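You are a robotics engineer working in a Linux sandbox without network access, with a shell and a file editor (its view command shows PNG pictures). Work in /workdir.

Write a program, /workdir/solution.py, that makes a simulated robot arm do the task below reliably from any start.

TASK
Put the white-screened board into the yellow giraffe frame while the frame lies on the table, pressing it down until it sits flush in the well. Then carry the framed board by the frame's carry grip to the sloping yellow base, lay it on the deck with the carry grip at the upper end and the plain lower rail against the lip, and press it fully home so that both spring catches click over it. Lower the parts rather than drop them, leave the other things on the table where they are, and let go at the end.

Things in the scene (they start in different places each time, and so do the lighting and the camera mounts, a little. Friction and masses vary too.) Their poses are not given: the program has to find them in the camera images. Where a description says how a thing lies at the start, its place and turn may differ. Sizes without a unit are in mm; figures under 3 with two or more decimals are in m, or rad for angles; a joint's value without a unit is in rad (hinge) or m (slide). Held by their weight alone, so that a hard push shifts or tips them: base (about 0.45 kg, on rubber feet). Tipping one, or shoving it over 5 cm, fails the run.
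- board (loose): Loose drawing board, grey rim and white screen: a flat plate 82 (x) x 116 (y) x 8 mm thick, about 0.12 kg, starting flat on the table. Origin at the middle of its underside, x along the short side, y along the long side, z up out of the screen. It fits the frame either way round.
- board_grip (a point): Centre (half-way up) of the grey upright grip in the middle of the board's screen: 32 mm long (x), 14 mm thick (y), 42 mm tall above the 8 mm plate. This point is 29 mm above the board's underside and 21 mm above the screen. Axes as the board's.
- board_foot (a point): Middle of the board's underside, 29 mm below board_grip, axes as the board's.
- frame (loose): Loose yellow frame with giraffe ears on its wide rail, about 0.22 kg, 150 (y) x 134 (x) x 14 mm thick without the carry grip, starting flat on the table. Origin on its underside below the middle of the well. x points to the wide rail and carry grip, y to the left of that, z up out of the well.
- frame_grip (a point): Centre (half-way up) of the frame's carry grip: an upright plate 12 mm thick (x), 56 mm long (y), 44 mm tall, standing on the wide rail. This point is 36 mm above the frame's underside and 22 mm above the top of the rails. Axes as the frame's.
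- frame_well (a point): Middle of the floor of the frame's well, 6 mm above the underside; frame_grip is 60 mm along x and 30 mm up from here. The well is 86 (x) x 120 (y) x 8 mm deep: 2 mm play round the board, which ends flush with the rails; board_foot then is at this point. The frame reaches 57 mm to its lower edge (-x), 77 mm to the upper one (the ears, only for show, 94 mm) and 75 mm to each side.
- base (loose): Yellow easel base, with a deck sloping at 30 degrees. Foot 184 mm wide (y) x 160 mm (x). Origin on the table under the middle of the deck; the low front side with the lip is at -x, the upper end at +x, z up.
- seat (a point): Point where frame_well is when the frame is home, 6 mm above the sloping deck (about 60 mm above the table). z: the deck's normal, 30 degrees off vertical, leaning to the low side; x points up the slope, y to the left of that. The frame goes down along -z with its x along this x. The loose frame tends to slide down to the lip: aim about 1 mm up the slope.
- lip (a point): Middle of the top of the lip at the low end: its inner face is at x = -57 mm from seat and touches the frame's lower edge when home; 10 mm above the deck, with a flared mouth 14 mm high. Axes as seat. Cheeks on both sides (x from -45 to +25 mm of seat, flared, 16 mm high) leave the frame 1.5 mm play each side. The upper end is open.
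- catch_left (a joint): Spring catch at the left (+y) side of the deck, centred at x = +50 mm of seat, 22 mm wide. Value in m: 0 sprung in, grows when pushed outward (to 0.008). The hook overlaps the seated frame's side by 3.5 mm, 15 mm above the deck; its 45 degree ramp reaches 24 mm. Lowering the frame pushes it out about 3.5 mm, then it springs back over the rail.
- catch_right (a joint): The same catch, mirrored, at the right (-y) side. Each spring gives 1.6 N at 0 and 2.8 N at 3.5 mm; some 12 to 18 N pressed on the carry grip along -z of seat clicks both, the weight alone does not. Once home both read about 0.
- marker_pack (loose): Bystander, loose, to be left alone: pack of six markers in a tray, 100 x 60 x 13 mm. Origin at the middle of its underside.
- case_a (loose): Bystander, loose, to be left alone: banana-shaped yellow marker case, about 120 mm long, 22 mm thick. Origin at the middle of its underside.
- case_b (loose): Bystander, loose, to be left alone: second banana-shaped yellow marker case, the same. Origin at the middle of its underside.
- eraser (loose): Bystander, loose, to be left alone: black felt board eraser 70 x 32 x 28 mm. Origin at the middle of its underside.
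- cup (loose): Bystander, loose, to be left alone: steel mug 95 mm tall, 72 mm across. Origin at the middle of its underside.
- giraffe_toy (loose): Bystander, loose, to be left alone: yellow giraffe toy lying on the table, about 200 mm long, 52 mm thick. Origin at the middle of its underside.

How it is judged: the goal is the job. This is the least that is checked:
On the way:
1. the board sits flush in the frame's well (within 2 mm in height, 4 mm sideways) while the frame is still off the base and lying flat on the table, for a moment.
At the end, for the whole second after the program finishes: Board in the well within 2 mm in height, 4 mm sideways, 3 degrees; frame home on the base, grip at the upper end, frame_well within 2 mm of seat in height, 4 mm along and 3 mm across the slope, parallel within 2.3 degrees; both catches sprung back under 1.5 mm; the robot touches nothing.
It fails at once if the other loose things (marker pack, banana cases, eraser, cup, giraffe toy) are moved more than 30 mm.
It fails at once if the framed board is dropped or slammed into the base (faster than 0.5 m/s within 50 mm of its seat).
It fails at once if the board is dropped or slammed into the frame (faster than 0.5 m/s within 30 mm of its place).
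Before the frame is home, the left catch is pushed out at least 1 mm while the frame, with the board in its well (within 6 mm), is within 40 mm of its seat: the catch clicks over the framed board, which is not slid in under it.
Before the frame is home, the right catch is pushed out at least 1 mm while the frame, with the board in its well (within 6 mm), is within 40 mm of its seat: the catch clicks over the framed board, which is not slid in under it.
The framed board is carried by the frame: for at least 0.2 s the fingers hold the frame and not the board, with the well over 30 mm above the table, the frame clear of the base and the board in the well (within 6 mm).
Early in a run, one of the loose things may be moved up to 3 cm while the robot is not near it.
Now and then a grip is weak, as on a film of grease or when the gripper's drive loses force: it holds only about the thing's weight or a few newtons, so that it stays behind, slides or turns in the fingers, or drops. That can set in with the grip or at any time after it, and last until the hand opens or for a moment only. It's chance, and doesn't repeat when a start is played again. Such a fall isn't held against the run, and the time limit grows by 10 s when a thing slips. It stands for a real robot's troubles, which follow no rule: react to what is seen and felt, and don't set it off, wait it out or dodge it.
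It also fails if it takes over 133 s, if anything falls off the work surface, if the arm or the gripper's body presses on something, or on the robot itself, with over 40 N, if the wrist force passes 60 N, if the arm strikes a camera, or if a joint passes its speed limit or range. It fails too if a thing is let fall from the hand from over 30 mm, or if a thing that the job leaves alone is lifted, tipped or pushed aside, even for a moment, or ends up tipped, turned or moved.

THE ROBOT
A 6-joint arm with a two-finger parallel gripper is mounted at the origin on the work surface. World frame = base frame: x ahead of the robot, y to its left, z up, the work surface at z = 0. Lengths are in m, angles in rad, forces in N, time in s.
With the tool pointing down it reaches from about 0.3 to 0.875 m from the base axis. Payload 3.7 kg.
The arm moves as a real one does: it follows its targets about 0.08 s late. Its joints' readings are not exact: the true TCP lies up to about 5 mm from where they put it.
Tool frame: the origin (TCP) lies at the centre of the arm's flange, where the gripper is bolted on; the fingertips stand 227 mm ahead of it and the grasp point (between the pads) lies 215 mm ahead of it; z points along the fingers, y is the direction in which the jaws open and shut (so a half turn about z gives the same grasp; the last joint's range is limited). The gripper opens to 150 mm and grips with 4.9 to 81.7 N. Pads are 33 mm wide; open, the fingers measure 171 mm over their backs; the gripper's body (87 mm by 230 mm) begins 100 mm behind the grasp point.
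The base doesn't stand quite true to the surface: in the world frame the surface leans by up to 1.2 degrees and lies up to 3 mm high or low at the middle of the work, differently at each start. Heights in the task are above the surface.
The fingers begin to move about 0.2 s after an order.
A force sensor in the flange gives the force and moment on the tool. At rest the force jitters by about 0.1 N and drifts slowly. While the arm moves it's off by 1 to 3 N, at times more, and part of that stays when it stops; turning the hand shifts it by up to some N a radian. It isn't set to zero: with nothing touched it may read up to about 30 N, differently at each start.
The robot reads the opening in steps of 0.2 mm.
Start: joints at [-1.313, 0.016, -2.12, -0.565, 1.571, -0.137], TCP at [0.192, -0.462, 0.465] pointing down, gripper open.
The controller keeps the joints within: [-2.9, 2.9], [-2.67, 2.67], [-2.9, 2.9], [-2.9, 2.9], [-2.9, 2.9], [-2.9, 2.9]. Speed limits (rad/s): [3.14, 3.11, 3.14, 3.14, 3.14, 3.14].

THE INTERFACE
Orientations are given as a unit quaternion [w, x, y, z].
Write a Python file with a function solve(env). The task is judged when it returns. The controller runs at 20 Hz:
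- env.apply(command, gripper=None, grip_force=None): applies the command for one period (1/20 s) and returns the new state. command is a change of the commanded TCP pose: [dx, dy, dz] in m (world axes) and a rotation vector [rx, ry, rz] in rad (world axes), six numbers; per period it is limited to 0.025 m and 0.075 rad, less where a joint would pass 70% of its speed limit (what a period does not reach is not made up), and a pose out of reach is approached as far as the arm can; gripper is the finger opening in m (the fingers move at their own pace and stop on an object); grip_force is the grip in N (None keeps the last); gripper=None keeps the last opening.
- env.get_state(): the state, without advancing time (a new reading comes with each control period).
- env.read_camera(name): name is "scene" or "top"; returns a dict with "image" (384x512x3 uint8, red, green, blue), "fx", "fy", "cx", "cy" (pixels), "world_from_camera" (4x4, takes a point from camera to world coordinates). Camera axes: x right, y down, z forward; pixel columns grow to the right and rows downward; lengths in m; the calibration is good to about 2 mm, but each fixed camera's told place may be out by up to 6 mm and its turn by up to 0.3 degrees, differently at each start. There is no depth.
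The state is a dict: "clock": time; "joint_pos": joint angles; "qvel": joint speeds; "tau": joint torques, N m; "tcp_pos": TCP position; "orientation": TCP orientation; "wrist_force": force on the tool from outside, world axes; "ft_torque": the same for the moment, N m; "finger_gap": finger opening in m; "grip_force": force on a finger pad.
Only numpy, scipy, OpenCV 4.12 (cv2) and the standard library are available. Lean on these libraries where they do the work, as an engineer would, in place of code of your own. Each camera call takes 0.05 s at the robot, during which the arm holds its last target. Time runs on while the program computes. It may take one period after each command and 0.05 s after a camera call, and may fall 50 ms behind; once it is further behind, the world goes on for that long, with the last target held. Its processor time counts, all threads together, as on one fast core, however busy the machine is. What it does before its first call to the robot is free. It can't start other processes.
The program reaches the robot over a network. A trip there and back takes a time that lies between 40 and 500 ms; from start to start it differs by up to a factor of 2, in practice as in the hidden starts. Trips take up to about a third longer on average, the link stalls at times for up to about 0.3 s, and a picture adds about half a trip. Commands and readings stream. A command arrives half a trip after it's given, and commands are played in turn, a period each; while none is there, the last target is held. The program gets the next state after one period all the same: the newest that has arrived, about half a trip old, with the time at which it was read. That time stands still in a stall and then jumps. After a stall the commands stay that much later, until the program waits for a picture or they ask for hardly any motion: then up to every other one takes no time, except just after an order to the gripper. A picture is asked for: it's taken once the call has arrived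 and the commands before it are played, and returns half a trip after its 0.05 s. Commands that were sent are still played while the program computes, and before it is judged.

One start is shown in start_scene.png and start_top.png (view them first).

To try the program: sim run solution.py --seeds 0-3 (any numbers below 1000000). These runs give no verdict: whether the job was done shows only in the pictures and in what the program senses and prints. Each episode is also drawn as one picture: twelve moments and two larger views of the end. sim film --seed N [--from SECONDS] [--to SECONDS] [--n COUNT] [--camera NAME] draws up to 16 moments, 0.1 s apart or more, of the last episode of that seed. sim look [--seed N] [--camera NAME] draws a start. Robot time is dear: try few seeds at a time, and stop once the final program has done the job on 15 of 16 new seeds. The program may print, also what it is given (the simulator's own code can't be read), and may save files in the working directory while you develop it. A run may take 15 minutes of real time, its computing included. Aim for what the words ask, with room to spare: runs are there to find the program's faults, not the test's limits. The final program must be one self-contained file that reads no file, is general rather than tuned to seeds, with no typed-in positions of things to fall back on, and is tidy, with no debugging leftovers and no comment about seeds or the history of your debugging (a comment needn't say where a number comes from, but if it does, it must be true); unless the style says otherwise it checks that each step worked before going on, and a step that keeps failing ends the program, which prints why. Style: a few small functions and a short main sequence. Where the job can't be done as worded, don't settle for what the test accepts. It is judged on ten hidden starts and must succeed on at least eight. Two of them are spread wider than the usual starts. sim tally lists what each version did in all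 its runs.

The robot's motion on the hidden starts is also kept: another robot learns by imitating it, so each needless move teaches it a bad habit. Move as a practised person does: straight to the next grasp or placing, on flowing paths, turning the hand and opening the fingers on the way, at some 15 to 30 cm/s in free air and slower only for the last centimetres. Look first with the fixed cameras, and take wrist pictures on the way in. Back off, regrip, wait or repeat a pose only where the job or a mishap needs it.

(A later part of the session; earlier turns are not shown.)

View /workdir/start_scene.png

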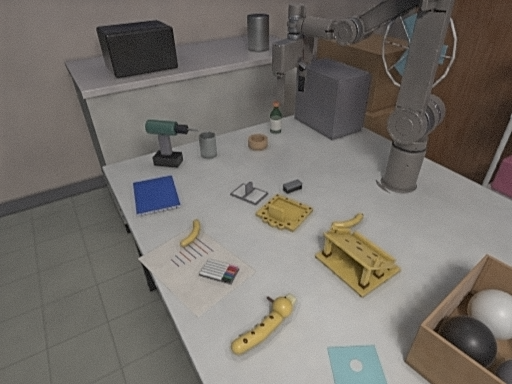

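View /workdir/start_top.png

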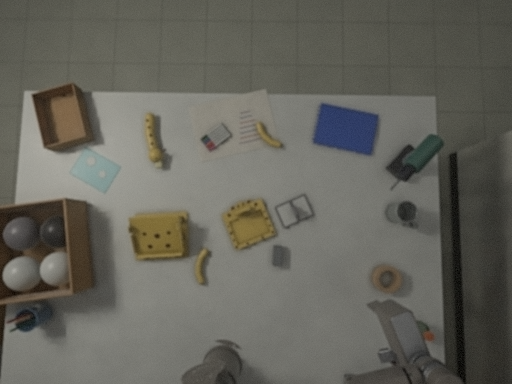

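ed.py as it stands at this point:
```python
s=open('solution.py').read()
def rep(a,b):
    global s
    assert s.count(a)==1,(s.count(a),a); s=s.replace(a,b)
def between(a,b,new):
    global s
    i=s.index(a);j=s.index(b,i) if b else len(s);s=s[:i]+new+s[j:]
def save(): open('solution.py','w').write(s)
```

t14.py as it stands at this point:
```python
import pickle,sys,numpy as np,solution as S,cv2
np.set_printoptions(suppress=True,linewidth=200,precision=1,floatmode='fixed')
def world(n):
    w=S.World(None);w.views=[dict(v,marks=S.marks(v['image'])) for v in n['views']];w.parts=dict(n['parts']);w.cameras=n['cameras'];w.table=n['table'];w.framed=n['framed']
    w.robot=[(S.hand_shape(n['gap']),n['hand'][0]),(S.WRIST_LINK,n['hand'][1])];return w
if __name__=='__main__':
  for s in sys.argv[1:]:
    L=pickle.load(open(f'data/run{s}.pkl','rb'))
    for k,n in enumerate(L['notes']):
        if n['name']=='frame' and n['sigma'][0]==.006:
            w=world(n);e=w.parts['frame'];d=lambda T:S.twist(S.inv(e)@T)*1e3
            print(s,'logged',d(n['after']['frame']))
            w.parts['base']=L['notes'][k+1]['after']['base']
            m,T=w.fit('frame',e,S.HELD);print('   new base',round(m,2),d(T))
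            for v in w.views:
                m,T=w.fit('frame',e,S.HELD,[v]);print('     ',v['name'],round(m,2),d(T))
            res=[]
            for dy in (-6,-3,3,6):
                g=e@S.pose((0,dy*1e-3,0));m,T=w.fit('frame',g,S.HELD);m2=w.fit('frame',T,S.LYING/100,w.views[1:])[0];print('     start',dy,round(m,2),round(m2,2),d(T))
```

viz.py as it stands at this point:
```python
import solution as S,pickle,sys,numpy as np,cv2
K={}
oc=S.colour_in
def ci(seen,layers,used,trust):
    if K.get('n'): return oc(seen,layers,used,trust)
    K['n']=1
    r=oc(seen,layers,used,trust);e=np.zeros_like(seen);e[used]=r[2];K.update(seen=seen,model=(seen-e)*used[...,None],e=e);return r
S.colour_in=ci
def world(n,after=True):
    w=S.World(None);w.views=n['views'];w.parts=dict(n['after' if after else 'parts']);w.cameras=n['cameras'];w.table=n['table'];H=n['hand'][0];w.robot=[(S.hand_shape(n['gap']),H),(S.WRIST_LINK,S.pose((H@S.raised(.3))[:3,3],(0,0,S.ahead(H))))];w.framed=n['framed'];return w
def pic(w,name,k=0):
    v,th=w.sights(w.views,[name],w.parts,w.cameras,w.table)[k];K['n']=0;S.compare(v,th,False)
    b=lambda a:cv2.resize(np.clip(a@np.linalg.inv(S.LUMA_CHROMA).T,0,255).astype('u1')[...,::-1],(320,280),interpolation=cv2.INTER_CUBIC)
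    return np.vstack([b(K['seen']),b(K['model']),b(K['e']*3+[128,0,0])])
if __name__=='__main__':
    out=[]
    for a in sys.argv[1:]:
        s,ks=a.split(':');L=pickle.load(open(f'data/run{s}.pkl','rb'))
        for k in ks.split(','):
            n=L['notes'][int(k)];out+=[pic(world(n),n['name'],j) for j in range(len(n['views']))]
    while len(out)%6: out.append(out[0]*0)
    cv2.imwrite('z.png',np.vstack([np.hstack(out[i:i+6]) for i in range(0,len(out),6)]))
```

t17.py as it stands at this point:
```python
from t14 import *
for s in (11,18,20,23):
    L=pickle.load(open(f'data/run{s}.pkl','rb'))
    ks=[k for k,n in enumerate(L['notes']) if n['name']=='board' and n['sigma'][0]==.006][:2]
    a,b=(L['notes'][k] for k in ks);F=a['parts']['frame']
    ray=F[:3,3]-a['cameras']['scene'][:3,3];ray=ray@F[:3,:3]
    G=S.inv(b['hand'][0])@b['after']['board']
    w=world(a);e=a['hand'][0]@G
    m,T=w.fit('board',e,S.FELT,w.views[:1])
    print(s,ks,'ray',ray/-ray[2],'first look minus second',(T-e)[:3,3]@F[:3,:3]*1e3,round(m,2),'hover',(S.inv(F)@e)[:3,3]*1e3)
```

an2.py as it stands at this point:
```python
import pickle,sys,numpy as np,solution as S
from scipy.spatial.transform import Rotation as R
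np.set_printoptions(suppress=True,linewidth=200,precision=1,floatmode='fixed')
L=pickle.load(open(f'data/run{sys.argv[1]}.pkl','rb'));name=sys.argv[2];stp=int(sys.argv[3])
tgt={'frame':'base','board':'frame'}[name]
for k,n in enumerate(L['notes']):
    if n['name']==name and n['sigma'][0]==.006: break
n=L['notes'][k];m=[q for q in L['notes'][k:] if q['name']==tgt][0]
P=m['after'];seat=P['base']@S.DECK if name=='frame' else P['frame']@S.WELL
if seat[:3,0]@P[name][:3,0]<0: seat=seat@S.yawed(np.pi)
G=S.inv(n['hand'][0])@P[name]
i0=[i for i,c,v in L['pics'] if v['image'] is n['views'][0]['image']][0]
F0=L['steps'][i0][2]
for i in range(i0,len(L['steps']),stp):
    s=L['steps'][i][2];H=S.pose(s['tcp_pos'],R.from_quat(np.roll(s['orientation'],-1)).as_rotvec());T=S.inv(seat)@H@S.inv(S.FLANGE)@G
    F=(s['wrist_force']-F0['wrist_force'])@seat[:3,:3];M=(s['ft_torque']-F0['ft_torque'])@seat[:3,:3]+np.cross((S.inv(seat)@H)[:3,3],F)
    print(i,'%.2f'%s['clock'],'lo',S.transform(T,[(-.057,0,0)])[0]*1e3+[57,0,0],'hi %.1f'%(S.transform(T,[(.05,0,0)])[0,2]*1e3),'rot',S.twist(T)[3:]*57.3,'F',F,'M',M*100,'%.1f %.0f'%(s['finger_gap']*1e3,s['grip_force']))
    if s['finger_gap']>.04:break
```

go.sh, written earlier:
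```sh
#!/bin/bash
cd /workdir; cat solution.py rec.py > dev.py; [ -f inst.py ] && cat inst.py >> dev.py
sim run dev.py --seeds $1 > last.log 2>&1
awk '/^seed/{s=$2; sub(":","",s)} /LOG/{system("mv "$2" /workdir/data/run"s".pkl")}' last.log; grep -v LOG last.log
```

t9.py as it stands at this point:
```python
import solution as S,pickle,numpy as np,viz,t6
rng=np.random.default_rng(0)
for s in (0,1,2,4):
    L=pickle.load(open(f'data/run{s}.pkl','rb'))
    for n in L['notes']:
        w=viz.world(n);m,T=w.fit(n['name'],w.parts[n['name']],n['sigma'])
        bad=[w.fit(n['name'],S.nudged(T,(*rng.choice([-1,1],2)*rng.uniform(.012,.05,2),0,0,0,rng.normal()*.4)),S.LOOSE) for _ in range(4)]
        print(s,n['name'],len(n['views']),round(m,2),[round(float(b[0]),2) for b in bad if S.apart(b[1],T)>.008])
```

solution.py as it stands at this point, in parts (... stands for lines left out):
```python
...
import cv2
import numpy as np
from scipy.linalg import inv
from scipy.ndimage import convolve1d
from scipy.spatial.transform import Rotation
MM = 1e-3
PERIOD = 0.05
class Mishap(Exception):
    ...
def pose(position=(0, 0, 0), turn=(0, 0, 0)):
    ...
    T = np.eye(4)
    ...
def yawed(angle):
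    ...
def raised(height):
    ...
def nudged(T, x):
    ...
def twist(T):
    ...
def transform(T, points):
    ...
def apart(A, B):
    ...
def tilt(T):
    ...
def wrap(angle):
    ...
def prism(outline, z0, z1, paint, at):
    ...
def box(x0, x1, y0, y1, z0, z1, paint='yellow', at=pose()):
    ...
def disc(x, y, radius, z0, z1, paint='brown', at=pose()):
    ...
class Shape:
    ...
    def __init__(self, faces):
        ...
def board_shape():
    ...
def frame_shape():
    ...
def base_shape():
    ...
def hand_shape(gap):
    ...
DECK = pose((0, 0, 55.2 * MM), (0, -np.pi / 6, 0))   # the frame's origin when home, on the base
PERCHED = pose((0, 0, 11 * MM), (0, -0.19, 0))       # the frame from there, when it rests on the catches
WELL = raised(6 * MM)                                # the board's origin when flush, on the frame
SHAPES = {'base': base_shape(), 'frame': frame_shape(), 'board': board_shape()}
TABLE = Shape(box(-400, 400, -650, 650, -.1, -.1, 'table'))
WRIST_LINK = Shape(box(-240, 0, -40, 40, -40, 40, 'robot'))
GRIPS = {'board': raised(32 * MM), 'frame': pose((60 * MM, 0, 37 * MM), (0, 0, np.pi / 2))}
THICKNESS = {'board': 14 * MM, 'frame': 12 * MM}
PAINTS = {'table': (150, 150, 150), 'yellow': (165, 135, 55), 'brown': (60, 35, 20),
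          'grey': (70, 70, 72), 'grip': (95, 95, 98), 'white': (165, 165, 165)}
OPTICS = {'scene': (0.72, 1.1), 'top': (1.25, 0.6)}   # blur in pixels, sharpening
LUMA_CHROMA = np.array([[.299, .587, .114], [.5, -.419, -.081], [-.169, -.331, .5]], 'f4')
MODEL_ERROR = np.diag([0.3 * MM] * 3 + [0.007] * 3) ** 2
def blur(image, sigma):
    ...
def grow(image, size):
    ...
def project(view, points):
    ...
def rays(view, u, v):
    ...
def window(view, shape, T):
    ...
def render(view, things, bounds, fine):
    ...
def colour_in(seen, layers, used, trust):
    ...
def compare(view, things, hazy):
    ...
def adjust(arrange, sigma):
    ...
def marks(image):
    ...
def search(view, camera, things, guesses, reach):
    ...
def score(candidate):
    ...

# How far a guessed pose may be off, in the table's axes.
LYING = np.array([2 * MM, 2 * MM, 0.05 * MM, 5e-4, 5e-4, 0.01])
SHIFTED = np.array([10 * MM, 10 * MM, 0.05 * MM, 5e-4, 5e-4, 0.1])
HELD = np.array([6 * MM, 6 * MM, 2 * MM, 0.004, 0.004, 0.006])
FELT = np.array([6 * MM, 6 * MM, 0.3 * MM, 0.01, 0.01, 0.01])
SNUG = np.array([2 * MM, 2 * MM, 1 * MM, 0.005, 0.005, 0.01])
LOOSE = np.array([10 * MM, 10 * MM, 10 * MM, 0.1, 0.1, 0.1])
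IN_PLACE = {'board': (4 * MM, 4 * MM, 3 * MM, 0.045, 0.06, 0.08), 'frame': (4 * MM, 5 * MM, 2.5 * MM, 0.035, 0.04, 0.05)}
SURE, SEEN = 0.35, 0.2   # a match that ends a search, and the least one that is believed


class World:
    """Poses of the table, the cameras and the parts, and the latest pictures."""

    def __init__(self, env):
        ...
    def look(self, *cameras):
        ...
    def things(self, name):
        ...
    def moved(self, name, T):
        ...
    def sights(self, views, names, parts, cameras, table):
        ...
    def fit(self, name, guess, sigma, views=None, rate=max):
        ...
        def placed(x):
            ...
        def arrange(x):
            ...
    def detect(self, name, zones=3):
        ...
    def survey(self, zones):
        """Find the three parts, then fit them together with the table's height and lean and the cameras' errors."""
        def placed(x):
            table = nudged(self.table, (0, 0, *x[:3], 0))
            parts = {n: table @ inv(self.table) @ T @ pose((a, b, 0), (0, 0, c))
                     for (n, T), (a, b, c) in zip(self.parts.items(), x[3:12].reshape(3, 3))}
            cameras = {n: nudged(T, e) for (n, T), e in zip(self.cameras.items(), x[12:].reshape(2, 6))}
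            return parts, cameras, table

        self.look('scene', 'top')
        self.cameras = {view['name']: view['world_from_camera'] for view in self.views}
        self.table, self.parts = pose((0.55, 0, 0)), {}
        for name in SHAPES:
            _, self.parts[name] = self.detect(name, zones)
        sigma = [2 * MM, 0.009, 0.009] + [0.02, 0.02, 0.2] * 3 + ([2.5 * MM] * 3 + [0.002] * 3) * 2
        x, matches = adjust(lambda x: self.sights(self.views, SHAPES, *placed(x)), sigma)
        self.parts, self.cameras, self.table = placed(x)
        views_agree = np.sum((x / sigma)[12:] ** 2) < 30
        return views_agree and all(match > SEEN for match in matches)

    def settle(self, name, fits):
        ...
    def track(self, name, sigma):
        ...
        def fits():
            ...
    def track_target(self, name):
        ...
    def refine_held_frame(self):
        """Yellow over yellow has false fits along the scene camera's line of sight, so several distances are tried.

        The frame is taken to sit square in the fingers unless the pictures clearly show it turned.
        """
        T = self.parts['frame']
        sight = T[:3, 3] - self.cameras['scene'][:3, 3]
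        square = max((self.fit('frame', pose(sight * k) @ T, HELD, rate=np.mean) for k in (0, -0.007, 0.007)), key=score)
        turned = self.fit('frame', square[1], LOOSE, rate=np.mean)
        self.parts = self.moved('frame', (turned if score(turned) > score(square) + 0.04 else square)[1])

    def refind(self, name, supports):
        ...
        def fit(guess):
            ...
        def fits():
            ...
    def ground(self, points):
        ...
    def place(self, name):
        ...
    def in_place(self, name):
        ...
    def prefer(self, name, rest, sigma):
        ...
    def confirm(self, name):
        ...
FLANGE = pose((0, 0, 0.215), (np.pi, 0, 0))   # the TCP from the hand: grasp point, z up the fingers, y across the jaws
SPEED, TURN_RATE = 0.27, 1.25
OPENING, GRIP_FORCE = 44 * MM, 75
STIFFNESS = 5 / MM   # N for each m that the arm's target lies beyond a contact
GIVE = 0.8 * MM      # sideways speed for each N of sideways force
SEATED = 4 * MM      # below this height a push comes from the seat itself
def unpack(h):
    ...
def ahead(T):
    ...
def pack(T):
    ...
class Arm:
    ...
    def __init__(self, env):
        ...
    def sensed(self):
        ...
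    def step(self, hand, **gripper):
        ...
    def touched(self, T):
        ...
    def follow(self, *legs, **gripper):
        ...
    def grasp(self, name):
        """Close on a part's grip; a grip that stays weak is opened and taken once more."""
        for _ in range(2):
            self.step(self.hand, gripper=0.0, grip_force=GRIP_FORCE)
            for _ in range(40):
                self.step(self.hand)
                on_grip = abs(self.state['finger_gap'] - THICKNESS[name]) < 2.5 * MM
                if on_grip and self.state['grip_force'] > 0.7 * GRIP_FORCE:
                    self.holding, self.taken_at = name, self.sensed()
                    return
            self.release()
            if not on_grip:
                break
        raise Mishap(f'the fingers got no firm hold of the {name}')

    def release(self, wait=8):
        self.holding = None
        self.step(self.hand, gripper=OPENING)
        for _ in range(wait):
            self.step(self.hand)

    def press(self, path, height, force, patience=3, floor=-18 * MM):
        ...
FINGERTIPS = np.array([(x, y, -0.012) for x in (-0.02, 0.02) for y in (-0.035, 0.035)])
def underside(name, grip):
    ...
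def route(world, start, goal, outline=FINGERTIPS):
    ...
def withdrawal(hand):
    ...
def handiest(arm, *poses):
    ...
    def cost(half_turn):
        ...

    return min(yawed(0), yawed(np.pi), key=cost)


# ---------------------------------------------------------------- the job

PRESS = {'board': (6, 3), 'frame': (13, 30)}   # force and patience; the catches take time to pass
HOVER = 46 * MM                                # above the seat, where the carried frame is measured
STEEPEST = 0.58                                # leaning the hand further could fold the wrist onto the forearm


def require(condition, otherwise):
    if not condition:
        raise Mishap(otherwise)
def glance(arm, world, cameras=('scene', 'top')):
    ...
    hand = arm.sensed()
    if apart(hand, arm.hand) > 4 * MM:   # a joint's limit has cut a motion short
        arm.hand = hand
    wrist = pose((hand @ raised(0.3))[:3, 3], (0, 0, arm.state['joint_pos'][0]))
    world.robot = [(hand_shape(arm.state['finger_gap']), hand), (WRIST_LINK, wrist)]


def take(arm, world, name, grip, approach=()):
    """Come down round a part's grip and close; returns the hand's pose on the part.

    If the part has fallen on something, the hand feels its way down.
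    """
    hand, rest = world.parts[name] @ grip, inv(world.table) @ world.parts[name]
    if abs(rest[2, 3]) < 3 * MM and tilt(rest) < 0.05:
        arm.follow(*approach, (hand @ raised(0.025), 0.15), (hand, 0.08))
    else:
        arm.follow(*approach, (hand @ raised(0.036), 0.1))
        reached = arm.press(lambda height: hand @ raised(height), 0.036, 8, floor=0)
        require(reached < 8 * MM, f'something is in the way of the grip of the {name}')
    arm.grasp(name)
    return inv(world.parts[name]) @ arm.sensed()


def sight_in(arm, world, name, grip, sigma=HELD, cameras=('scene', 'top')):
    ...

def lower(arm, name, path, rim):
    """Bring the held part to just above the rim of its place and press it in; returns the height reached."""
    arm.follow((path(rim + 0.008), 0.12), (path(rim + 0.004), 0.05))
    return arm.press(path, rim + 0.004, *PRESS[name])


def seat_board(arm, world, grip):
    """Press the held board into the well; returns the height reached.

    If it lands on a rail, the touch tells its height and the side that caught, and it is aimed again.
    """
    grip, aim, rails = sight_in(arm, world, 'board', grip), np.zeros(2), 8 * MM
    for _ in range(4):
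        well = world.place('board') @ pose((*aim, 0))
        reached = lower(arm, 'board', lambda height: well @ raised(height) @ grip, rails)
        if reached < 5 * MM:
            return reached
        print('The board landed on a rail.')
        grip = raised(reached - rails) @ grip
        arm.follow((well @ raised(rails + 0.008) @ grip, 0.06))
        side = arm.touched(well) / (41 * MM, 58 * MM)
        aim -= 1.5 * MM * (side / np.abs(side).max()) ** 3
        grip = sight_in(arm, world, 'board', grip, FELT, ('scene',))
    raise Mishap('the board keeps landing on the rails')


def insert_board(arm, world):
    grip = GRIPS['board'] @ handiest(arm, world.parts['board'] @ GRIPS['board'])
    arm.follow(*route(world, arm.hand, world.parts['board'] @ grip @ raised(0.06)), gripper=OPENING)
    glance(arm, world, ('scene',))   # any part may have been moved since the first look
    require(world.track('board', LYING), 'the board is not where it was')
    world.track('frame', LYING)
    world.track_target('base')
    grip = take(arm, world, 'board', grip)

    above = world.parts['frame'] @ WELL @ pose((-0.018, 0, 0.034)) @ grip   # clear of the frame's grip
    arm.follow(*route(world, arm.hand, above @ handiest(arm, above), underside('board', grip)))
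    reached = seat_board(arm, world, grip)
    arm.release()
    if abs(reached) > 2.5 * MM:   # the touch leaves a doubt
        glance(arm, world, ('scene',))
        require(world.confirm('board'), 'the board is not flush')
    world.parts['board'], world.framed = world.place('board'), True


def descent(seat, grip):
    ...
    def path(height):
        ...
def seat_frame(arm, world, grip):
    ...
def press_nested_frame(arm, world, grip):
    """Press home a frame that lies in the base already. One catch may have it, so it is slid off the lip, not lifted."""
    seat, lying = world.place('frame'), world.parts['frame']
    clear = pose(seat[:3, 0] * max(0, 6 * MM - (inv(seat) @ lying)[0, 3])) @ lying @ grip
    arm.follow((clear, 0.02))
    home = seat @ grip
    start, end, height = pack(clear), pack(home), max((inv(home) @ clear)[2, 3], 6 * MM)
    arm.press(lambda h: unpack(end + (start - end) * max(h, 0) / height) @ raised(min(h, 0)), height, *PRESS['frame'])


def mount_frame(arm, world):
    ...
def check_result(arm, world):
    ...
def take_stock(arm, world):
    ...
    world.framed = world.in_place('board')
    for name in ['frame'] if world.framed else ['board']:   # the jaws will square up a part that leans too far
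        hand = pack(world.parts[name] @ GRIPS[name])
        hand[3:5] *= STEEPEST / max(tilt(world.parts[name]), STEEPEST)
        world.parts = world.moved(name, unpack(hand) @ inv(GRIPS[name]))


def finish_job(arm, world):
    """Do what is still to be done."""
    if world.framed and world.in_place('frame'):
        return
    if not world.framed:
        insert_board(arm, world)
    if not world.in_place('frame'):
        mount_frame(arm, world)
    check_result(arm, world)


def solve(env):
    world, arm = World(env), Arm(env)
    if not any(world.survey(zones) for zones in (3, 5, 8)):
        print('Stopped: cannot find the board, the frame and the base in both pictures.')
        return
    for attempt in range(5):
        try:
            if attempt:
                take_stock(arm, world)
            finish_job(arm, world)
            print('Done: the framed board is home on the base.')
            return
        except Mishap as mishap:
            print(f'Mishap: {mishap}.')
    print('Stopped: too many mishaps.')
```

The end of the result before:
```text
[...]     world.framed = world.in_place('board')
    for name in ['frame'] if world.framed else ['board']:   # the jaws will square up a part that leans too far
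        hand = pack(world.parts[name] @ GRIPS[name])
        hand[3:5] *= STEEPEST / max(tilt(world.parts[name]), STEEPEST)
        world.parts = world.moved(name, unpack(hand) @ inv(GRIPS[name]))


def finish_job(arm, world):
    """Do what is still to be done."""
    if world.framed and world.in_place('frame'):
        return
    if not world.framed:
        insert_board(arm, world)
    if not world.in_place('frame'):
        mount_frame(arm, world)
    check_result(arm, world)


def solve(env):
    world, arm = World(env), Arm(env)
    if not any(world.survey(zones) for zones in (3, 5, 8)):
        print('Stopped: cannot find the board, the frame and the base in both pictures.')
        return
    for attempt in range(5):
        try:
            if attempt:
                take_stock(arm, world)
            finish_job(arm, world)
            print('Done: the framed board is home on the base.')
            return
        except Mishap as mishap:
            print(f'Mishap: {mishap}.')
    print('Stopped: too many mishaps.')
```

```bash
cd /workdir && export OMP_NUM_THREADS=1 OPENBLAS_NUM_THREADS=1; python3 - <<'E'
import pickle,numpy as np
for s in (12,13,15,17,21,23,24):
    st=pickle.load(open(f'data/run{s}.pkl','rb'))['steps']
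    for i,x in enumerate(st):
        if x[1].get('gripper')==0:
            a=next(j for j in range(i,i+45) if st[j][2]['finger_gap']<.0145);b=next(j for j in range(i,i+45) if st[j][2]['grip_force']>52.5);print((a-i,b-i),end=' ')
E
python3 - <<'E'
from ed import *
rep('''IN_PLACE = {'board': (4 * MM, 4 * MM, 3 * MM, 0.045, 0.06, 0.08), 'frame':''','''IN_PLACE = {'board': (4 * MM, 4 * MM, 3 * MM, 0.045, 0.06, 0.08),   # the same, for a part seen in its place
            'frame':''')
rep("   # the same, for a part seen in its place","")
rep("SURE, SEEN = 0.35, 0.2 ","SURE, SEEN = 0.35, 0.2 ")
rep("LOOSE = np.array([10 * MM, 10 * MM, 10 * MM, 0.1, 0.1, 0.1])\n","LOOSE = np.array([10 * MM, 10 * MM, 10 * MM, 0.1, 0.1, 0.1])\n# How far from its place a part that is in it may appear.\n")
rep('''        square = max((self.fit('frame', pose(sight * k) @ T, HELD, rate=np.mean) for k in (0, -0.007, 0.007)), key=score)
''','''        guesses = [pose(sight * share) @ T for share in (0, -0.007, 0.007)]
        square = max((self.fit('frame', guess, HELD, rate=np.mean) for guess in guesses), key=score)
''')
rep('"""Press home a frame that lies in the base already. One catch may have it, so it is slid off the lip, not lifted."""','"""Press home a frame that lies in the base. One catch may have it, so it is slid off the lip, not lifted."""')
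rep("all(match > SEEN for match in matches)","all(min(pair) > SEEN or max(pair) > SURE for pair in zip(matches[:3], matches[3:]))")
rep('''            for _ in range(40):
                self.step(self.hand)
                on_grip = abs(self.state['finger_gap'] - THICKNESS[name]) < 2.5 * MM
                if on_grip and self.state['grip_force'] > 0.7 * GRIP_FORCE:
                    self.holding, self.taken_at = name, self.sensed()
                    return
            self.release()
            if not on_grip:
                break
''','''            ordered, on_grip = self.state['clock'], []
            while len(set(on_grip)) < 6 and self.state['clock'] < ordered + 2.5:
                self.step(self.hand)
                if abs(self.state['finger_gap'] - THICKNESS[name]) < 2.5 * MM:
                    on_grip.append(self.state['clock'])
                    if self.state['grip_force'] > 0.7 * GRIP_FORCE:
                        self.holding, self.taken_at = name, self.sensed()
                        return
            missed = self.state['finger_gap'] < THICKNESS[name] / 2
            self.release()
            if missed:
                break
''')
rep("a grip that stays weak is opened","a grip that is weak is opened")
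rep("def release(self, wait=8):","def release(self):")
rep("for _ in range(wait):","for _ in range(8):")
rep("name, grip, approach=()):","name, grip, approach=()):")
rep("def insert_board(arm, world):","def insert_board(arm, world, again):")
rep("require(world.track('board', LYING), 'the board is not where it was')","require(world.track('board', LYING) or again, 'the board is not where it was')   # again: it is merely hidden")
rep("def finish_job(arm, world):","def finish_job(arm, world, again):")
rep("        insert_board(arm, world)\n","        insert_board(arm, world, again)\n")
rep("            finish_job(arm, world)\n","            finish_job(arm, world, again=attempt > 0)\n")
save()
E
awk 'length>120{print FILENAME":"FNR": "length}' solution.py
```

```text
(15, 15) (15, 16) (19, 19) (18, 18) (19, 19) (18, 18) (18, 18) (19, 19) (16, 16) (16, 16) (16, 16) (16, 17) (16, 16) (16, 16)
```

```bash
cd /workdir && sim run solution.py --seeds 300-303
```

```text
seed 300: ran (35.81 s, 3.38 s of it while the program computed)
  peaks (forces smoothed over 0.04 s; joint_speed as a share of its limit): {'wrist_N': 30.05, 'joint_speed': 0.41}
  printed:
    The board landed on a rail.
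    Done: the framed board is home on the base.
seed 301: ran (35.13 s, 4.83 s of it while the program computed)
  peaks (forces smoothed over 0.04 s; joint_speed as a share of its limit): {'wrist_N': 38.99, 'joint_speed': 0.46}
  printed:
    Done: the framed board is home on the base.
seed 302: ran (37.42 s, 5.33 s of it while the program computed)
  peaks (forces smoothed over 0.04 s; joint_speed as a share of its limit): {'wrist_N': 27.17, 'joint_speed': 0.39}
  printed:
    Done: the framed board is home on the base.
seed 303: ran (41.81 s, 9.15 s of it while the program computed)
  peaks (forces smoothed over 0.04 s; joint_speed as a share of its limit): {'wrist_N': 33.03, 'joint_speed': 0.43}
  printed:
    The board landed on a rail.
    Done: the framed board is home on the base.
seed 300 drawn, picture: /workdir/pics/film_57_300.png
seed 301 drawn, picture: /workdir/pics/film_57_301.png
seed 302 drawn, picture: /workdir/pics/film_57_302.png
seed 303 drawn, picture: /workdir/pics/film_57_303.png
4 run
```

View /workdir/pics/film_57_303.png

```bash
cd /workdir && sim run solution.py --seeds 304-307
```

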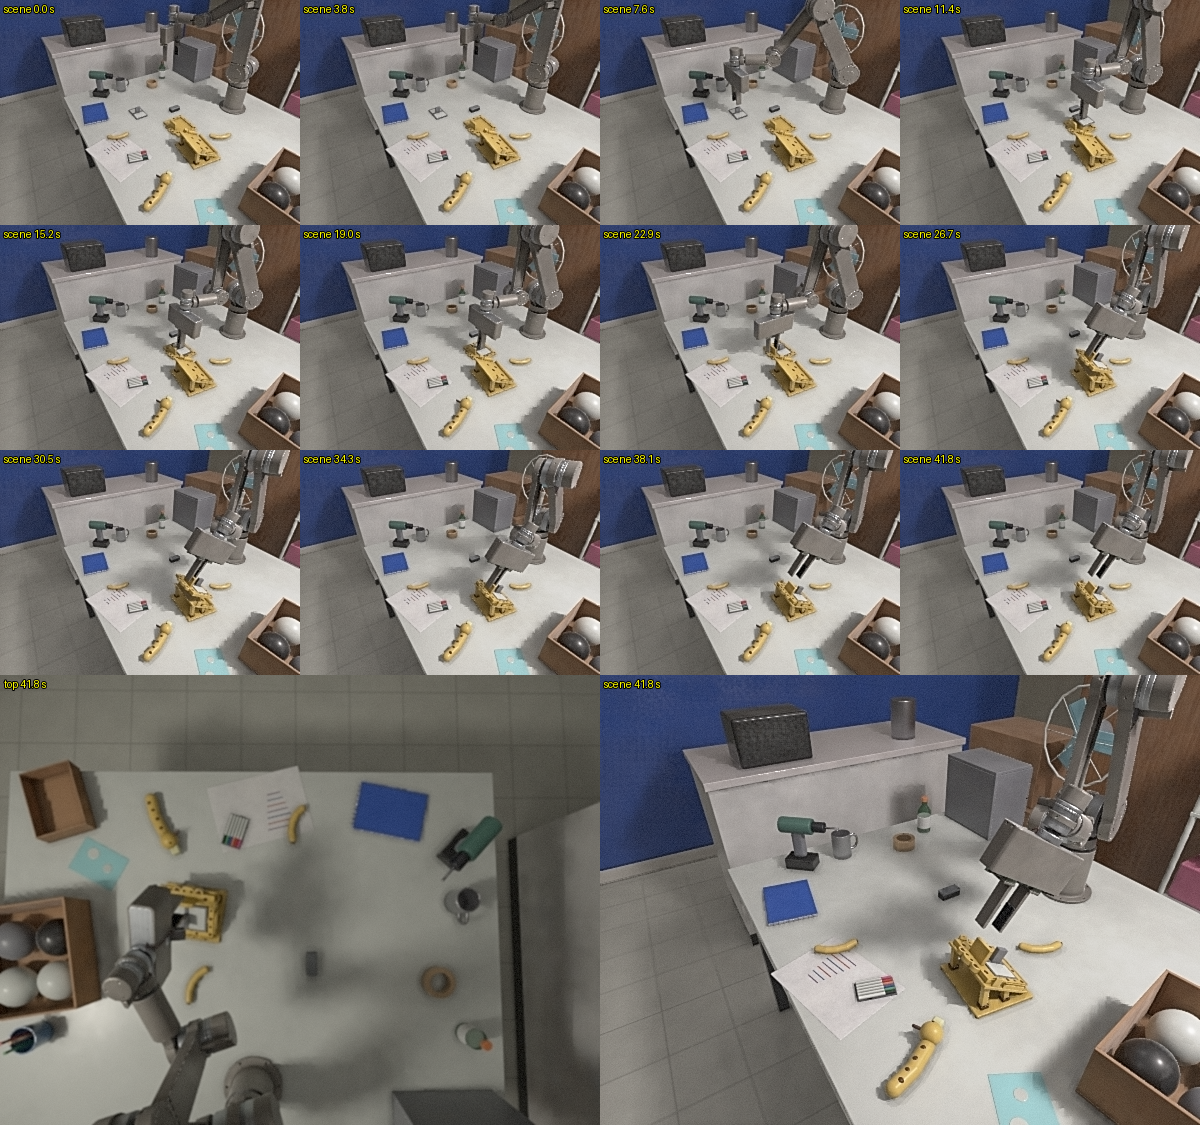

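```text
seed 304: ran (35.68 s, 4.03 s of it while the program computed)
  peaks (forces smoothed over 0.04 s; joint_speed as a share of its limit): {'wrist_N': 21.61, 'joint_speed': 0.41}
  printed:
    The board landed on a rail.
    Done: the framed board is home on the base.
seed 305: ran (37.89 s, 3.87 s of it while the program computed)
  peaks (forces smoothed over 0.04 s; joint_speed as a share of its limit): {'wrist_N': 22.83, 'joint_speed': 0.42}
  printed:
    Done: the framed board is home on the base.
seed 306: ran (35.71 s, 3.5 s of it while the program computed)
  peaks (forces smoothed over 0.04 s; joint_speed as a share of its limit): {'wrist_N': 25.78, 'joint_speed': 0.37}
  printed:
    Done: the framed board is home on the base.
seed 307: ran (41.08 s, 4.88 s of it while the program computed)
  peaks (forces smoothed over 0.04 s; joint_speed as a share of its limit): {'wrist_N': 26.91, 'joint_speed': 0.41}
  printed:
    The board landed on a rail.
    Done: the framed board is home on the base.
seed 304 drawn, picture: /workdir/pics/film_61_304.png
seed 305 drawn, picture: /workdir/pics/film_61_305.png
seed 306 drawn, picture: /workdir/pics/film_61_306.png
seed 307 drawn, picture: /workdir/pics/film_61_307.png
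4 run
```

```bash
cd /workdir && cp solution.py v_final1.py && python3 - <<'E'
from ed import *
between("def seat_board","def insert_board",'''def entry(world, well, grip):
    """The hand's path for putting in the board, by the height above the well's floor.

    The board's place is least sure along the scene camera's line of sight. Crossing the level of the rails
    nearly along that line, it meets the opening whether it is a little nearer or farther than it seemed.
    """
    sight = -(inv(well) @ world.cameras['scene'])[:3, 3]
    slant = 0.7 * sight[:2] / max(-sight[2], np.linalg.norm(sight[:2]) / 2)
    return lambda height: well @ pose((*slant * np.clip(RAILS - height, -4 * MM, 4 * MM), height)) @ grip


def seat_board(arm, world, grip):
    """Press the held board into the well; returns the height reached.

    If it lands on a rail, the touch tells its height and the side that caught, and it is aimed again.
    """
    grip, aim = sight_in(arm, world, 'board', grip), np.zeros(2)
    for _ in range(4):
        well = world.place('board') @ pose((*aim, 0))
        reached = lower(arm, 'board', entry(world, well, grip), RAILS)
        if reached < 5.5 * MM:
            return reached
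        print('The board landed on a rail.')
        grip = raised(reached - RAILS) @ grip
        arm.follow((well @ raised(2 * RAILS) @ grip, 0.06))
        side = arm.touched(well) / (41 * MM, 58 * MM)
        aim -= 1.5 * MM * (side / np.abs(side).max()) ** 3
        grip = sight_in(arm, world, 'board', grip, FELT, ('scene',))
        world.track('frame', LYING)
    raise Mishap('the board keeps landing on the rails')


''')
rep('''        glance(arm, world, ('scene',))
        require(world.confirm('board'), 'the board is not flush')''','''        glance(arm, world, ('scene',))
        world.parts['board'] = world.place('board')
        world.track('frame', LYING)
        require(world.confirm('board'), 'the board is not flush')''')
rep("HOVER = 46 * MM ","RAILS = 8 * MM                                 # above the well's floor\nHOVER = 46 * MM ")
save()
E
cat >> inst.py <<'E'

_lower, _touched, _inp = lower, Arm.touched, World.in_place
def lower(arm, name, path, rim):
    r = _lower(arm, name, path, rim); print('reached', name, round(r * 1e3, 1)); return r
def touched(self, T):
    r = _touched(self, T); print('touched', r * 1e3); return r
def in_place(self, name):
    e = twist(inv(self.place(name)) @ self.parts[name])
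    if abs(e[:3]).max() < .03: print('error', name, np.round(e * 1e3, 1))
    return _inp(self, name)
Arm.touched, World.in_place = touched, in_place
E
./go.sh 300,303,304,307 | grep -v "track base"
```

```text
seed 300: ran (36.37 s, 3.82 s of it while the program computed)
  peaks (forces smoothed over 0.04 s; joint_speed as a share of its limit): {'wrist_N': 28.7, 'joint_speed': 0.41}
  printed:
    6.8 #69   track board [0.05, 0.04, 0.65] [23.5 -2.7 -0.1 -0.  -0.   0.6]
    6.8 #69   track frame [0.48] [ 0.1  0.2 -0.  -0.   0.  -0.8]
    12.1 #150   track board [0.49] [-0.4 -0.2  0.1  0.3  2.6 -3.6]
    12.6 #150   track frame [0.29, 0.29, 0.29] [ 1.1 -0.3 -0.   0.   0.   9.4]
    14.7 #190 reached board 7.9
    14.7 #190 The board landed on a rail.
    15.4 #203 touched [ 45.8601 -13.1561]
    16.1 #205   track board [0.5] [ 1.4 -1.7 -0.  -4.9  4.2 -0.6]
    16.2 #205   track frame [0.32, 0.3] [ 1.  -1.8  0.   0.  -0.   1.6]
    16.4 #205   track frame [0.32, 0.3] [ 1.  -1.8  0.   0.  -0.   1.6]
    19.2 #262 reached board 0.7
    25.9 #371   track frame [0.57] [ 0.3 -3.8 -1.3  0.3  0.4 -2.2]
    31.8 #474 reached frame -1.0
    34.7 #501 error frame [ 0.1  1.2 -0.7  2.6 -0.1  1.6]
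    34.9 #501 error board [-1.3 -0.   1.3  0.7  0.7  0.5]
    34.9 #501 Done: the framed board is home on the base.
    qmin [-2.6961 -1.6853] peak 29.602458162705997
seed 303: ran (43.46 s, 7.83 s of it while the program computed)
  peaks (forces smoothed over 0.04 s; joint_speed as a share of its limit): {'wrist_N': 30.21, 'joint_speed': 0.43}
  printed:
    6.2 #44   track board [0.56] [-0.1 -0.5  0.  -0.   0.   0.7]
    6.3 #44   track frame [0.44] [ 0.1  0.4 -0.   0.  -0.   0.1]
    12.1 #122   track board [0.31, 0.02, 0.05] [ 4.  -0.2 -0.2  4.4  1.3 -8.4]
    12.4 #122   track frame [0.38] [-0.1  0.2  0.   0.   0.1 -8. ]
    14.3 #159 reached board 8.6
    14.3 #159 The board landed on a rail.
    15.0 #172 touched [-35.5479 -56.8317]
    15.9 #174   track board [0.3, 0.25] [ -2.3  -2.8   0.    4.8   9.2 -11.4]
    16.1 #174   track frame [0.34, 0.0] [-0.6 -0.4  0.   0.   0.  -1.1]
    16.2 #174   track frame [0.34, 0.0] [-0.6 -0.4  0.   0.   0.  -1.1]
    17.9 #208 reached board 8.2
    17.9 #208 The board landed on a rail.
    18.6 #221 touched [41.248  39.2425]
    19.4 #223   track board [0.33, 0.27] [ 1.  -0.3 -0.  -2.5  3.1 -2.2]
    19.7 #223   track frame [0.34, -0.0] [ 0.1 -0.  -0.   0.   0.   0.5]
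    20.0 #223   track frame [0.34, -0.0] [ 0.1 -0.  -0.   0.   0.   0.5]
    22.7 #278 reached board 1.5
    30.5 #384   track frame [0.3, 0.01, 0.01] [ 5.2  1.3 -4.4  3.4 -0.9 -0.9]
    37.8 #499 reached frame -1.7
    41.8 #526 error frame [ 0.2  1.1  0.2 -5.6  3.4 -8.2]
    42.0 #526 error board [-1.2 -1.3  0.6  1.1 -0.1  1.1]
    42.0 #526 Done: the framed board is home on the base.
    qmin [-2.6555 -2.1641] peak 33.44271790671142
seed 304: ran (33.95 s, 5.09 s of it while the program computed)
  peaks (forces smoothed over 0.04 s; joint_speed as a share of its limit): {'wrist_N': 20.04, 'joint_speed': 0.42}
  printed:
    6.0 #44   track board [0.56] [ 0.1  0.4 -0.   0.1  0.  -0.2]
    6.0 #44   track frame [0.52] [-0.2  0.  -0.   0.   0.  -1.7]
    11.3 #123   track board [0.49] [1.4 4.1 1.2 1.3 1.5 2.9]
    11.9 #123   track frame [0.45] [ 0.2 -0.1  0.   0.   0.   2.1]
    15.1 #186 reached board 1.1
    23.0 #317   track frame [0.47] [ 4.5 -0.7 -3.1  2.6 -0.5 -0.6]
    28.9 #415 reached frame 0.2
    32.1 #442 error frame [-0.   2.1  0.6 -0.9 -0.8 -2.7]
    32.5 #442 error board [  0.9  -0.3   1.3  -0.4   0.4 -11.3]
    32.5 #442 Done: the framed board is home on the base.
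    qmin [-2.5785 -1.7311] peak 19.645795987805926
seed 307: ran (41.48 s, 5.17 s of it while the program computed)
  peaks (forces smoothed over 0.04 s; joint_speed as a share of its limit): {'wrist_N': 27.21, 'joint_speed': 0.4}
  printed:
    6.3 #41   track board [0.71] [ 0.1  0.2 -0.   0.  -0.   0.9]
    6.3 #41   track frame [0.5] [0.1 0.2 0.  0.  0.  1.3]
    12.2 #123   track board [0.5] [-2.2 -1.7 -0.9  1.2 -4.4 -3. ]
    12.9 #123   track frame [0.34, 0.34, 0.34] [ 0.4 -0.   0.   0.  -0.   2.9]
    15.7 #176 reached board 6.2
    15.7 #176 The board landed on a rail.
    16.3 #189 touched [-33.8379   9.2144]
    17.3 #191   track board [0.5] [-1.5 -2.6 -0.  -1.9 -7.7  2.6]
    17.3 #191   track frame [0.37] [ 0.4  0.2  0.   0.  -0.   4.4]
    17.4 #191   track frame [0.37] [ 0.4  0.2  0.   0.  -0.   4.4]
    20.6 #255 reached board 1.2
    28.6 #378   track frame [0.38] [ 3.5 -2.8 -1.6  0.1  0.1 -2.6]
    35.9 #504 reached frame -0.5
    39.6 #531 error frame [0.6 2.1 0.7 3.  2.  0.1]
    39.9 #531 error board [ 1.4  1.5  0.1 -4.3 -1.3  1.8]
    39.9 #531 Done: the framed board is home on the base.
    qmin [-2.3923 -2.0501] peak 27.216806352781568
seed 300 drawn, picture: /workdir/pics/film_65_300.png
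seed 303 drawn, picture: /workdir/pics/film_65_303.png
seed 304 drawn, picture: /workdir/pics/film_65_304.png
seed 307 drawn, picture: /workdir/pics/film_65_307.png
4 run
```

```bash
cd /workdir && export OMP_NUM_THREADS=1 OPENBLAS_NUM_THREADS=1; cat > t17.py <<'E'
from t14 import *
import viz
out=[]
for s in (11,18,20,23,300,303,307):
    L=pickle.load(open(f'data/run{s}.pkl','rb'))
    ks=[k for k,n in enumerate(L['notes']) if n['name']=='board' and n['sigma'][0]==.006][:2]
    a,b=(L['notes'][k] for k in ks);F=a['parts']['frame'];B=a['after']['board']
    ray=F[:3,3]-a['cameras']['scene'][:3,3];u=ray*[1,1,0];u/=np.linalg.norm(u);C=np.array([u,np.cross([0,0,1],u)]).T
    G=S.inv(b['hand'][0])@b['after']['board']
    w=world(a);e=a['hand'][0]@G
    m,T=w.fit('board',e,S.FELT,w.views[:1])
    print(s,'first-second (away,left)',(T-e)[:3,3]@C*1e3,'world',(T-e)[:2,3]*1e3,'frame x',F[:3,0]@C,'board x',B[:3,0]@C,'board y',B[:3,1]@C,'move',(b['hand'][0]-a['hand'][0])[:3,3]*1e3)
    if s>=300:
        for n in (a,b):
            w=world(n);w.parts=dict(n['after']);out.append(viz.pic(w,'board'))
cv2.imwrite('z.png',np.hstack(out))
E
python3 t17.py
```

View /workdir/z.png

```text
11 first-second (away,left) [-0.3 -0.1] world [0.1 0.3] frame x [ 0.9 -0.4] board x [ 0.9 -0.4] board y [0.4 0.9] move [-10.9  -9.9 -14.0]
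18 first-second (away,left) [ 0.6 -0.6] world [-0.8 -0.3] frame x [ 0.0 -1.0] board x [ 0.0 -1.0] board y [1.0 0.0] move [-16.1  10.9 -18.4]
Traceback (most recent call last):
  File "/workdir/t17.py", line 7, in <module>
    a,b=(L['notes'][k] for k in ks);F=a['parts']['frame'];B=a['after']['board']
    ^^^
ValueError: not enough values to unpack (expected 2, got 1)
```

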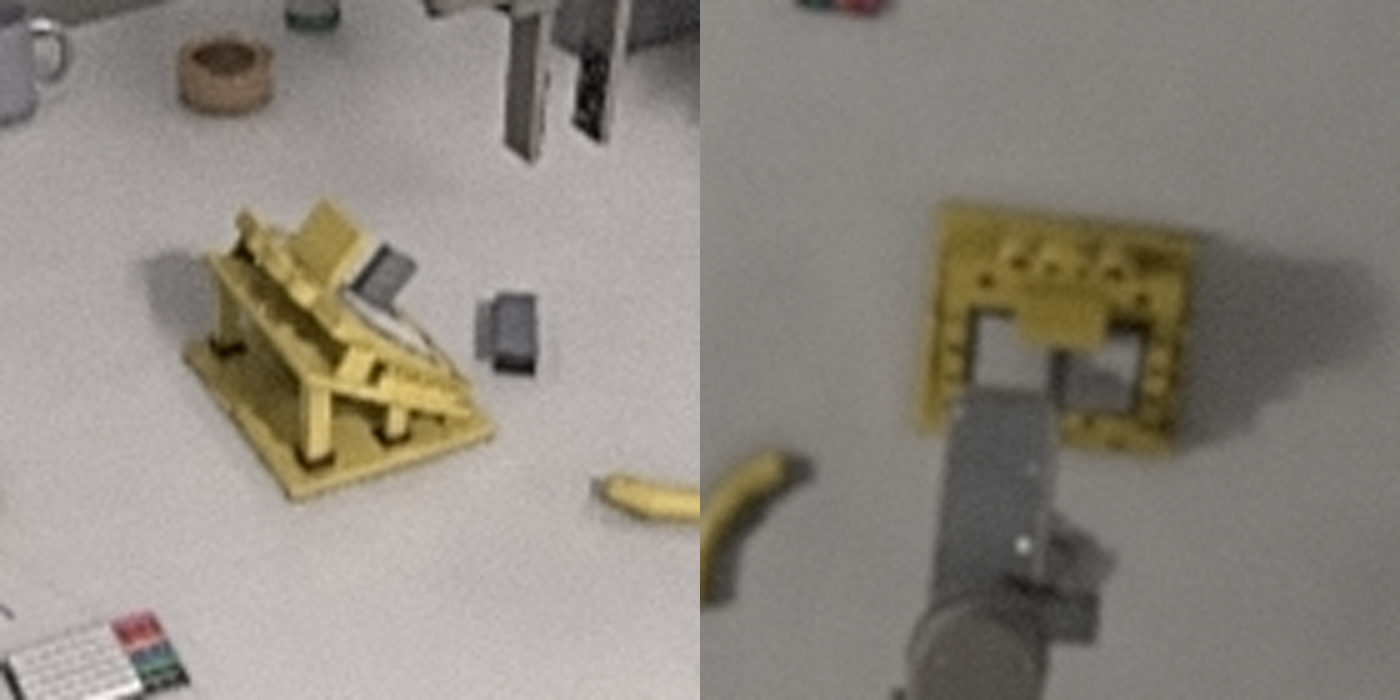

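```bash
cd /workdir && export OMP_NUM_THREADS=1 OPENBLAS_NUM_THREADS=1; sed -i 's/(11,18,20,23/(11,18,23/' t17.py; python3 t17.py && for s in 300 303; do python3 an2.py $s board 3 | sed -n '5,20p'; done
```

View /workdir/z.png

```text
11 first-second (away,left) [-0.3 -0.1] world [0.1 0.3] frame x [ 0.9 -0.4] board x [ 0.9 -0.4] board y [0.4 0.9] move [-10.9  -9.9 -14.0]
18 first-second (away,left) [ 0.6 -0.6] world [-0.8 -0.3] frame x [ 0.0 -1.0] board x [ 0.0 -1.0] board y [1.0 0.0] move [-16.1  10.9 -18.4]
23 first-second (away,left) [ 3.1 -1.8] world [-3.3 -1.6] frame x [0.0 1.0] board x [-0.0 -1.0] board y [ 1.0 -0.0] move [ 19.1  -9.0 -17.5]
300 first-second (away,left) [-2.5 -1.0] world [0.8 2.5] frame x [0.1 1.0] board x [0.1 1.0] board y [-1.0  0.1] move [ 12.4 -13.6 -18.4]
303 first-second (away,left) [-2.9  0.1] world [2.0 2.1] frame x [-0.7  0.7] board x [-0.7  0.8] board y [-0.8 -0.7] move [ 13.8   0.0 -17.3]
307 first-second (away,left) [-0.1 -1.6] world [-1.3  1.0] frame x [0.1 1.0] board x [-0.1 -1.0] board y [ 1.0 -0.1] move [ 12.1 -11.3 -19.6]
161 13.34 lo [-17.6   1.3  34.1] hi 34.1 rot [ 0.0 -0.0 -0.8] F [-1.3 -0.5  0.9] M [ 14.6 -31.3   3.4] 13.8 75
164 13.48 lo [-11.6   2.7  28.3] hi 28.5 rot [ 0.1 -0.1 -0.7] F [-1.2 -0.6  0.6] M [ 18.8 -28.7   3.5] 13.8 75
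167 13.62 lo [-4.3  3.9 18.2] hi 18.2 rot [ 0.0 -0.0 -0.6] F [-0.8  0.1 -0.4] M [ -4.4 -24.2   3.7] 13.8 75
170 13.78 lo [-1.7  4.0 12.2] hi 12.1 rot [-0.1  0.1 -0.6] F [-0.7  0.1 -0.3] M [ -1.9 -16.6   3.5] 13.8 75
173 13.93 lo [-0.5  4.5 12.6] hi 12.9 rot [ 0.0 -0.2 -0.5] F [-1.2 -0.3  0.4] M [ 10.4 -33.0   5.0] 13.8 75
176 14.08 lo [-0.1  3.4 11.7] hi 12.2 rot [ 0.1 -0.2 -0.5] F [-0.5  0.5  0.2] M [-14.2 -11.3  -0.4] 13.8 75
179 14.22 lo [-0.4  1.9 10.0] hi 10.3 rot [ 0.0 -0.1 -0.5] F [-0.8 -0.1  0.2] M [  2.7 -18.3   1.2] 13.8 75
182 14.38 lo [-0.4  0.5  8.4] hi 8.7 rot [-0.0 -0.1 -0.5] F [-0.5  0.2  0.1] M [ -6.6 -11.5   3.4] 13.8 75
185 14.53 lo [0.1 0.1 7.9] hi 8.2 rot [ 0.0 -0.2 -0.5] F [-1.9  1.0  5.9] M [  0.6 -31.9   3.2] 13.8 75
188 14.68 lo [ 0.5 -0.1  7.7] hi 8.2 rot [ 0.1 -0.3 -0.5] F [-3.8  1.4 10.5] M [ -3.6 -61.2   3.9] 13.8 75
191 14.83 lo [ 1.7 -0.4  7.3] hi 8.1 rot [ 0.2 -0.4 -0.5] F [-5.5  2.3 19.6] M [-28.0 -83.3   3.2] 13.8 75
194 14.98 lo [ 2.8 -0.7  6.9] hi 8.0 rot [ 0.3 -0.6 -0.5] F [-7.8  2.2 28.5] M [ -39.8 -126.1    4.6] 13.8 75
197 15.14 lo [ 2.9 -0.7  6.8] hi 8.1 rot [ 0.3 -0.7 -0.5] F [-5.7  2.7 24.9] M [ -41.2 -117.8    5.4] 13.8 75
200 15.28 lo [ 2.9 -0.7  6.8] hi 8.1 rot [ 0.3 -0.7 -0.5] F [-4.6  3.1 23.4] M [ -42.3 -109.9    5.6] 13.8 75
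203 15.42 lo [ 1.8 -1.7  7.4] hi 8.2 rot [ 0.1 -0.4 -0.5] F [1.7 1.4 7.2] M [-11.2 -36.7   6.1] 13.8 75
206 16.48 lo [-0.5  0.7 16.6] hi 16.8 rot [-0.0 -0.1 -0.5] F [-0.5 -0.1 -0.0] M [  3.7 -13.2   0.8] 13.8 75
133 13.10 lo [-13.3  -0.7  34.3] hi 34.4 rot [ 0.2 -0.0 -0.0] F [-0.1 -0.1  0.3] M [ 2.3 -0.2 -0.0] 13.8 75
136 13.22 lo [-11.5  -0.4  32.3] hi 32.4 rot [ 0.2 -0.1  0.0] F [-0.6  0.0  0.8] M [-2.6 -8.5 -1.4] 13.8 75
139 13.39 lo [-3.0  0.8 22.8] hi 23.0 rot [ 0.1 -0.1  0.3] F [ 0.5 -0.6  0.6] M [16.4 13.5 -0.8] 13.8 75
142 13.56 lo [ 1.6  2.0 13.1] hi 13.0 rot [0.0 0.1 0.5] F [ 0.5  0.2 -0.5] M [-8.1 10.6 -0.8] 13.8 75
145 13.68 lo [ 2.3  1.9 12.0] hi 12.0 rot [0.0 0.0 0.5] F [ 0.5  0.3 -0.4] M [-9.3 13.6 -0.0] 13.8 75
148 13.85 lo [ 3.5  1.5 12.5] hi 13.0 rot [-0.0 -0.3  0.5] F [ 0.6 -0.4  0.3] M [ 9.3 16.5  1.7] 13.8 75
151 13.98 lo [ 2.2  0.7 10.9] hi 11.2 rot [-0.0 -0.2  0.5] F [-0.1 -0.0  0.2] M [-0.5  0.4 -0.8] 13.8 75
154 14.16 lo [ 0.9 -0.6  9.0] hi 9.2 rot [-0.0 -0.1  0.5] F [0.2 0.7 0.0] M [-17.3   6.9  -1.5] 13.8 75
157 14.29 lo [ 1.1 -1.5  8.3] hi 8.8 rot [-0.0 -0.3  0.5] F [-0.0  2.5 10.3] M [-59.0  39.4  -7.4] 13.8 75
160 14.46 lo [ 1.3 -1.7  8.3] hi 8.9 rot [-0.1 -0.3  0.5] F [-0.7  3.0 10.8] M [-72.0  42.2 -13.2] 13.8 75
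163 14.61 lo [ 1.6 -2.3  8.1] hi 8.9 rot [-0.1 -0.4  0.5] F [ 0.2  4.2 15.2] M [-99.6  64.2 -13.1] 13.8 75
166 14.74 lo [ 2.2 -3.2  7.6] hi 8.8 rot [-0.1 -0.6  0.5] F [-0.4  5.5 24.1] M [-130.5   78.5  -17.8] 13.8 75
169 14.90 lo [ 2.5 -3.8  7.2] hi 8.6 rot [-0.1 -0.8  0.5] F [ 0.2  6.7 27.2] M [-155.9   95.3  -18.4] 13.8 76
172 15.06 lo [ 2.2 -3.9  7.7] hi 8.9 rot [-0.2 -0.7  0.5] F [ 5.3  2.2 17.5] M [-106.2   58.9   23.7] 13.8 75
175 16.36 lo [ 0.5 -0.9 17.1] hi 17.3 rot [-0.0 -0.1  0.5] F [ 0.4  0.2 -0.2] M [-7.5  9.8 -0.2] 13.8 75
178 16.49 lo [ 0.5 -0.9 17.1] hi 17.3 rot [-0.0 -0.1  0.5] F [ 0.3  0.2 -0.3] M [-6.9  6.5 -2.7] 13.8 75
```

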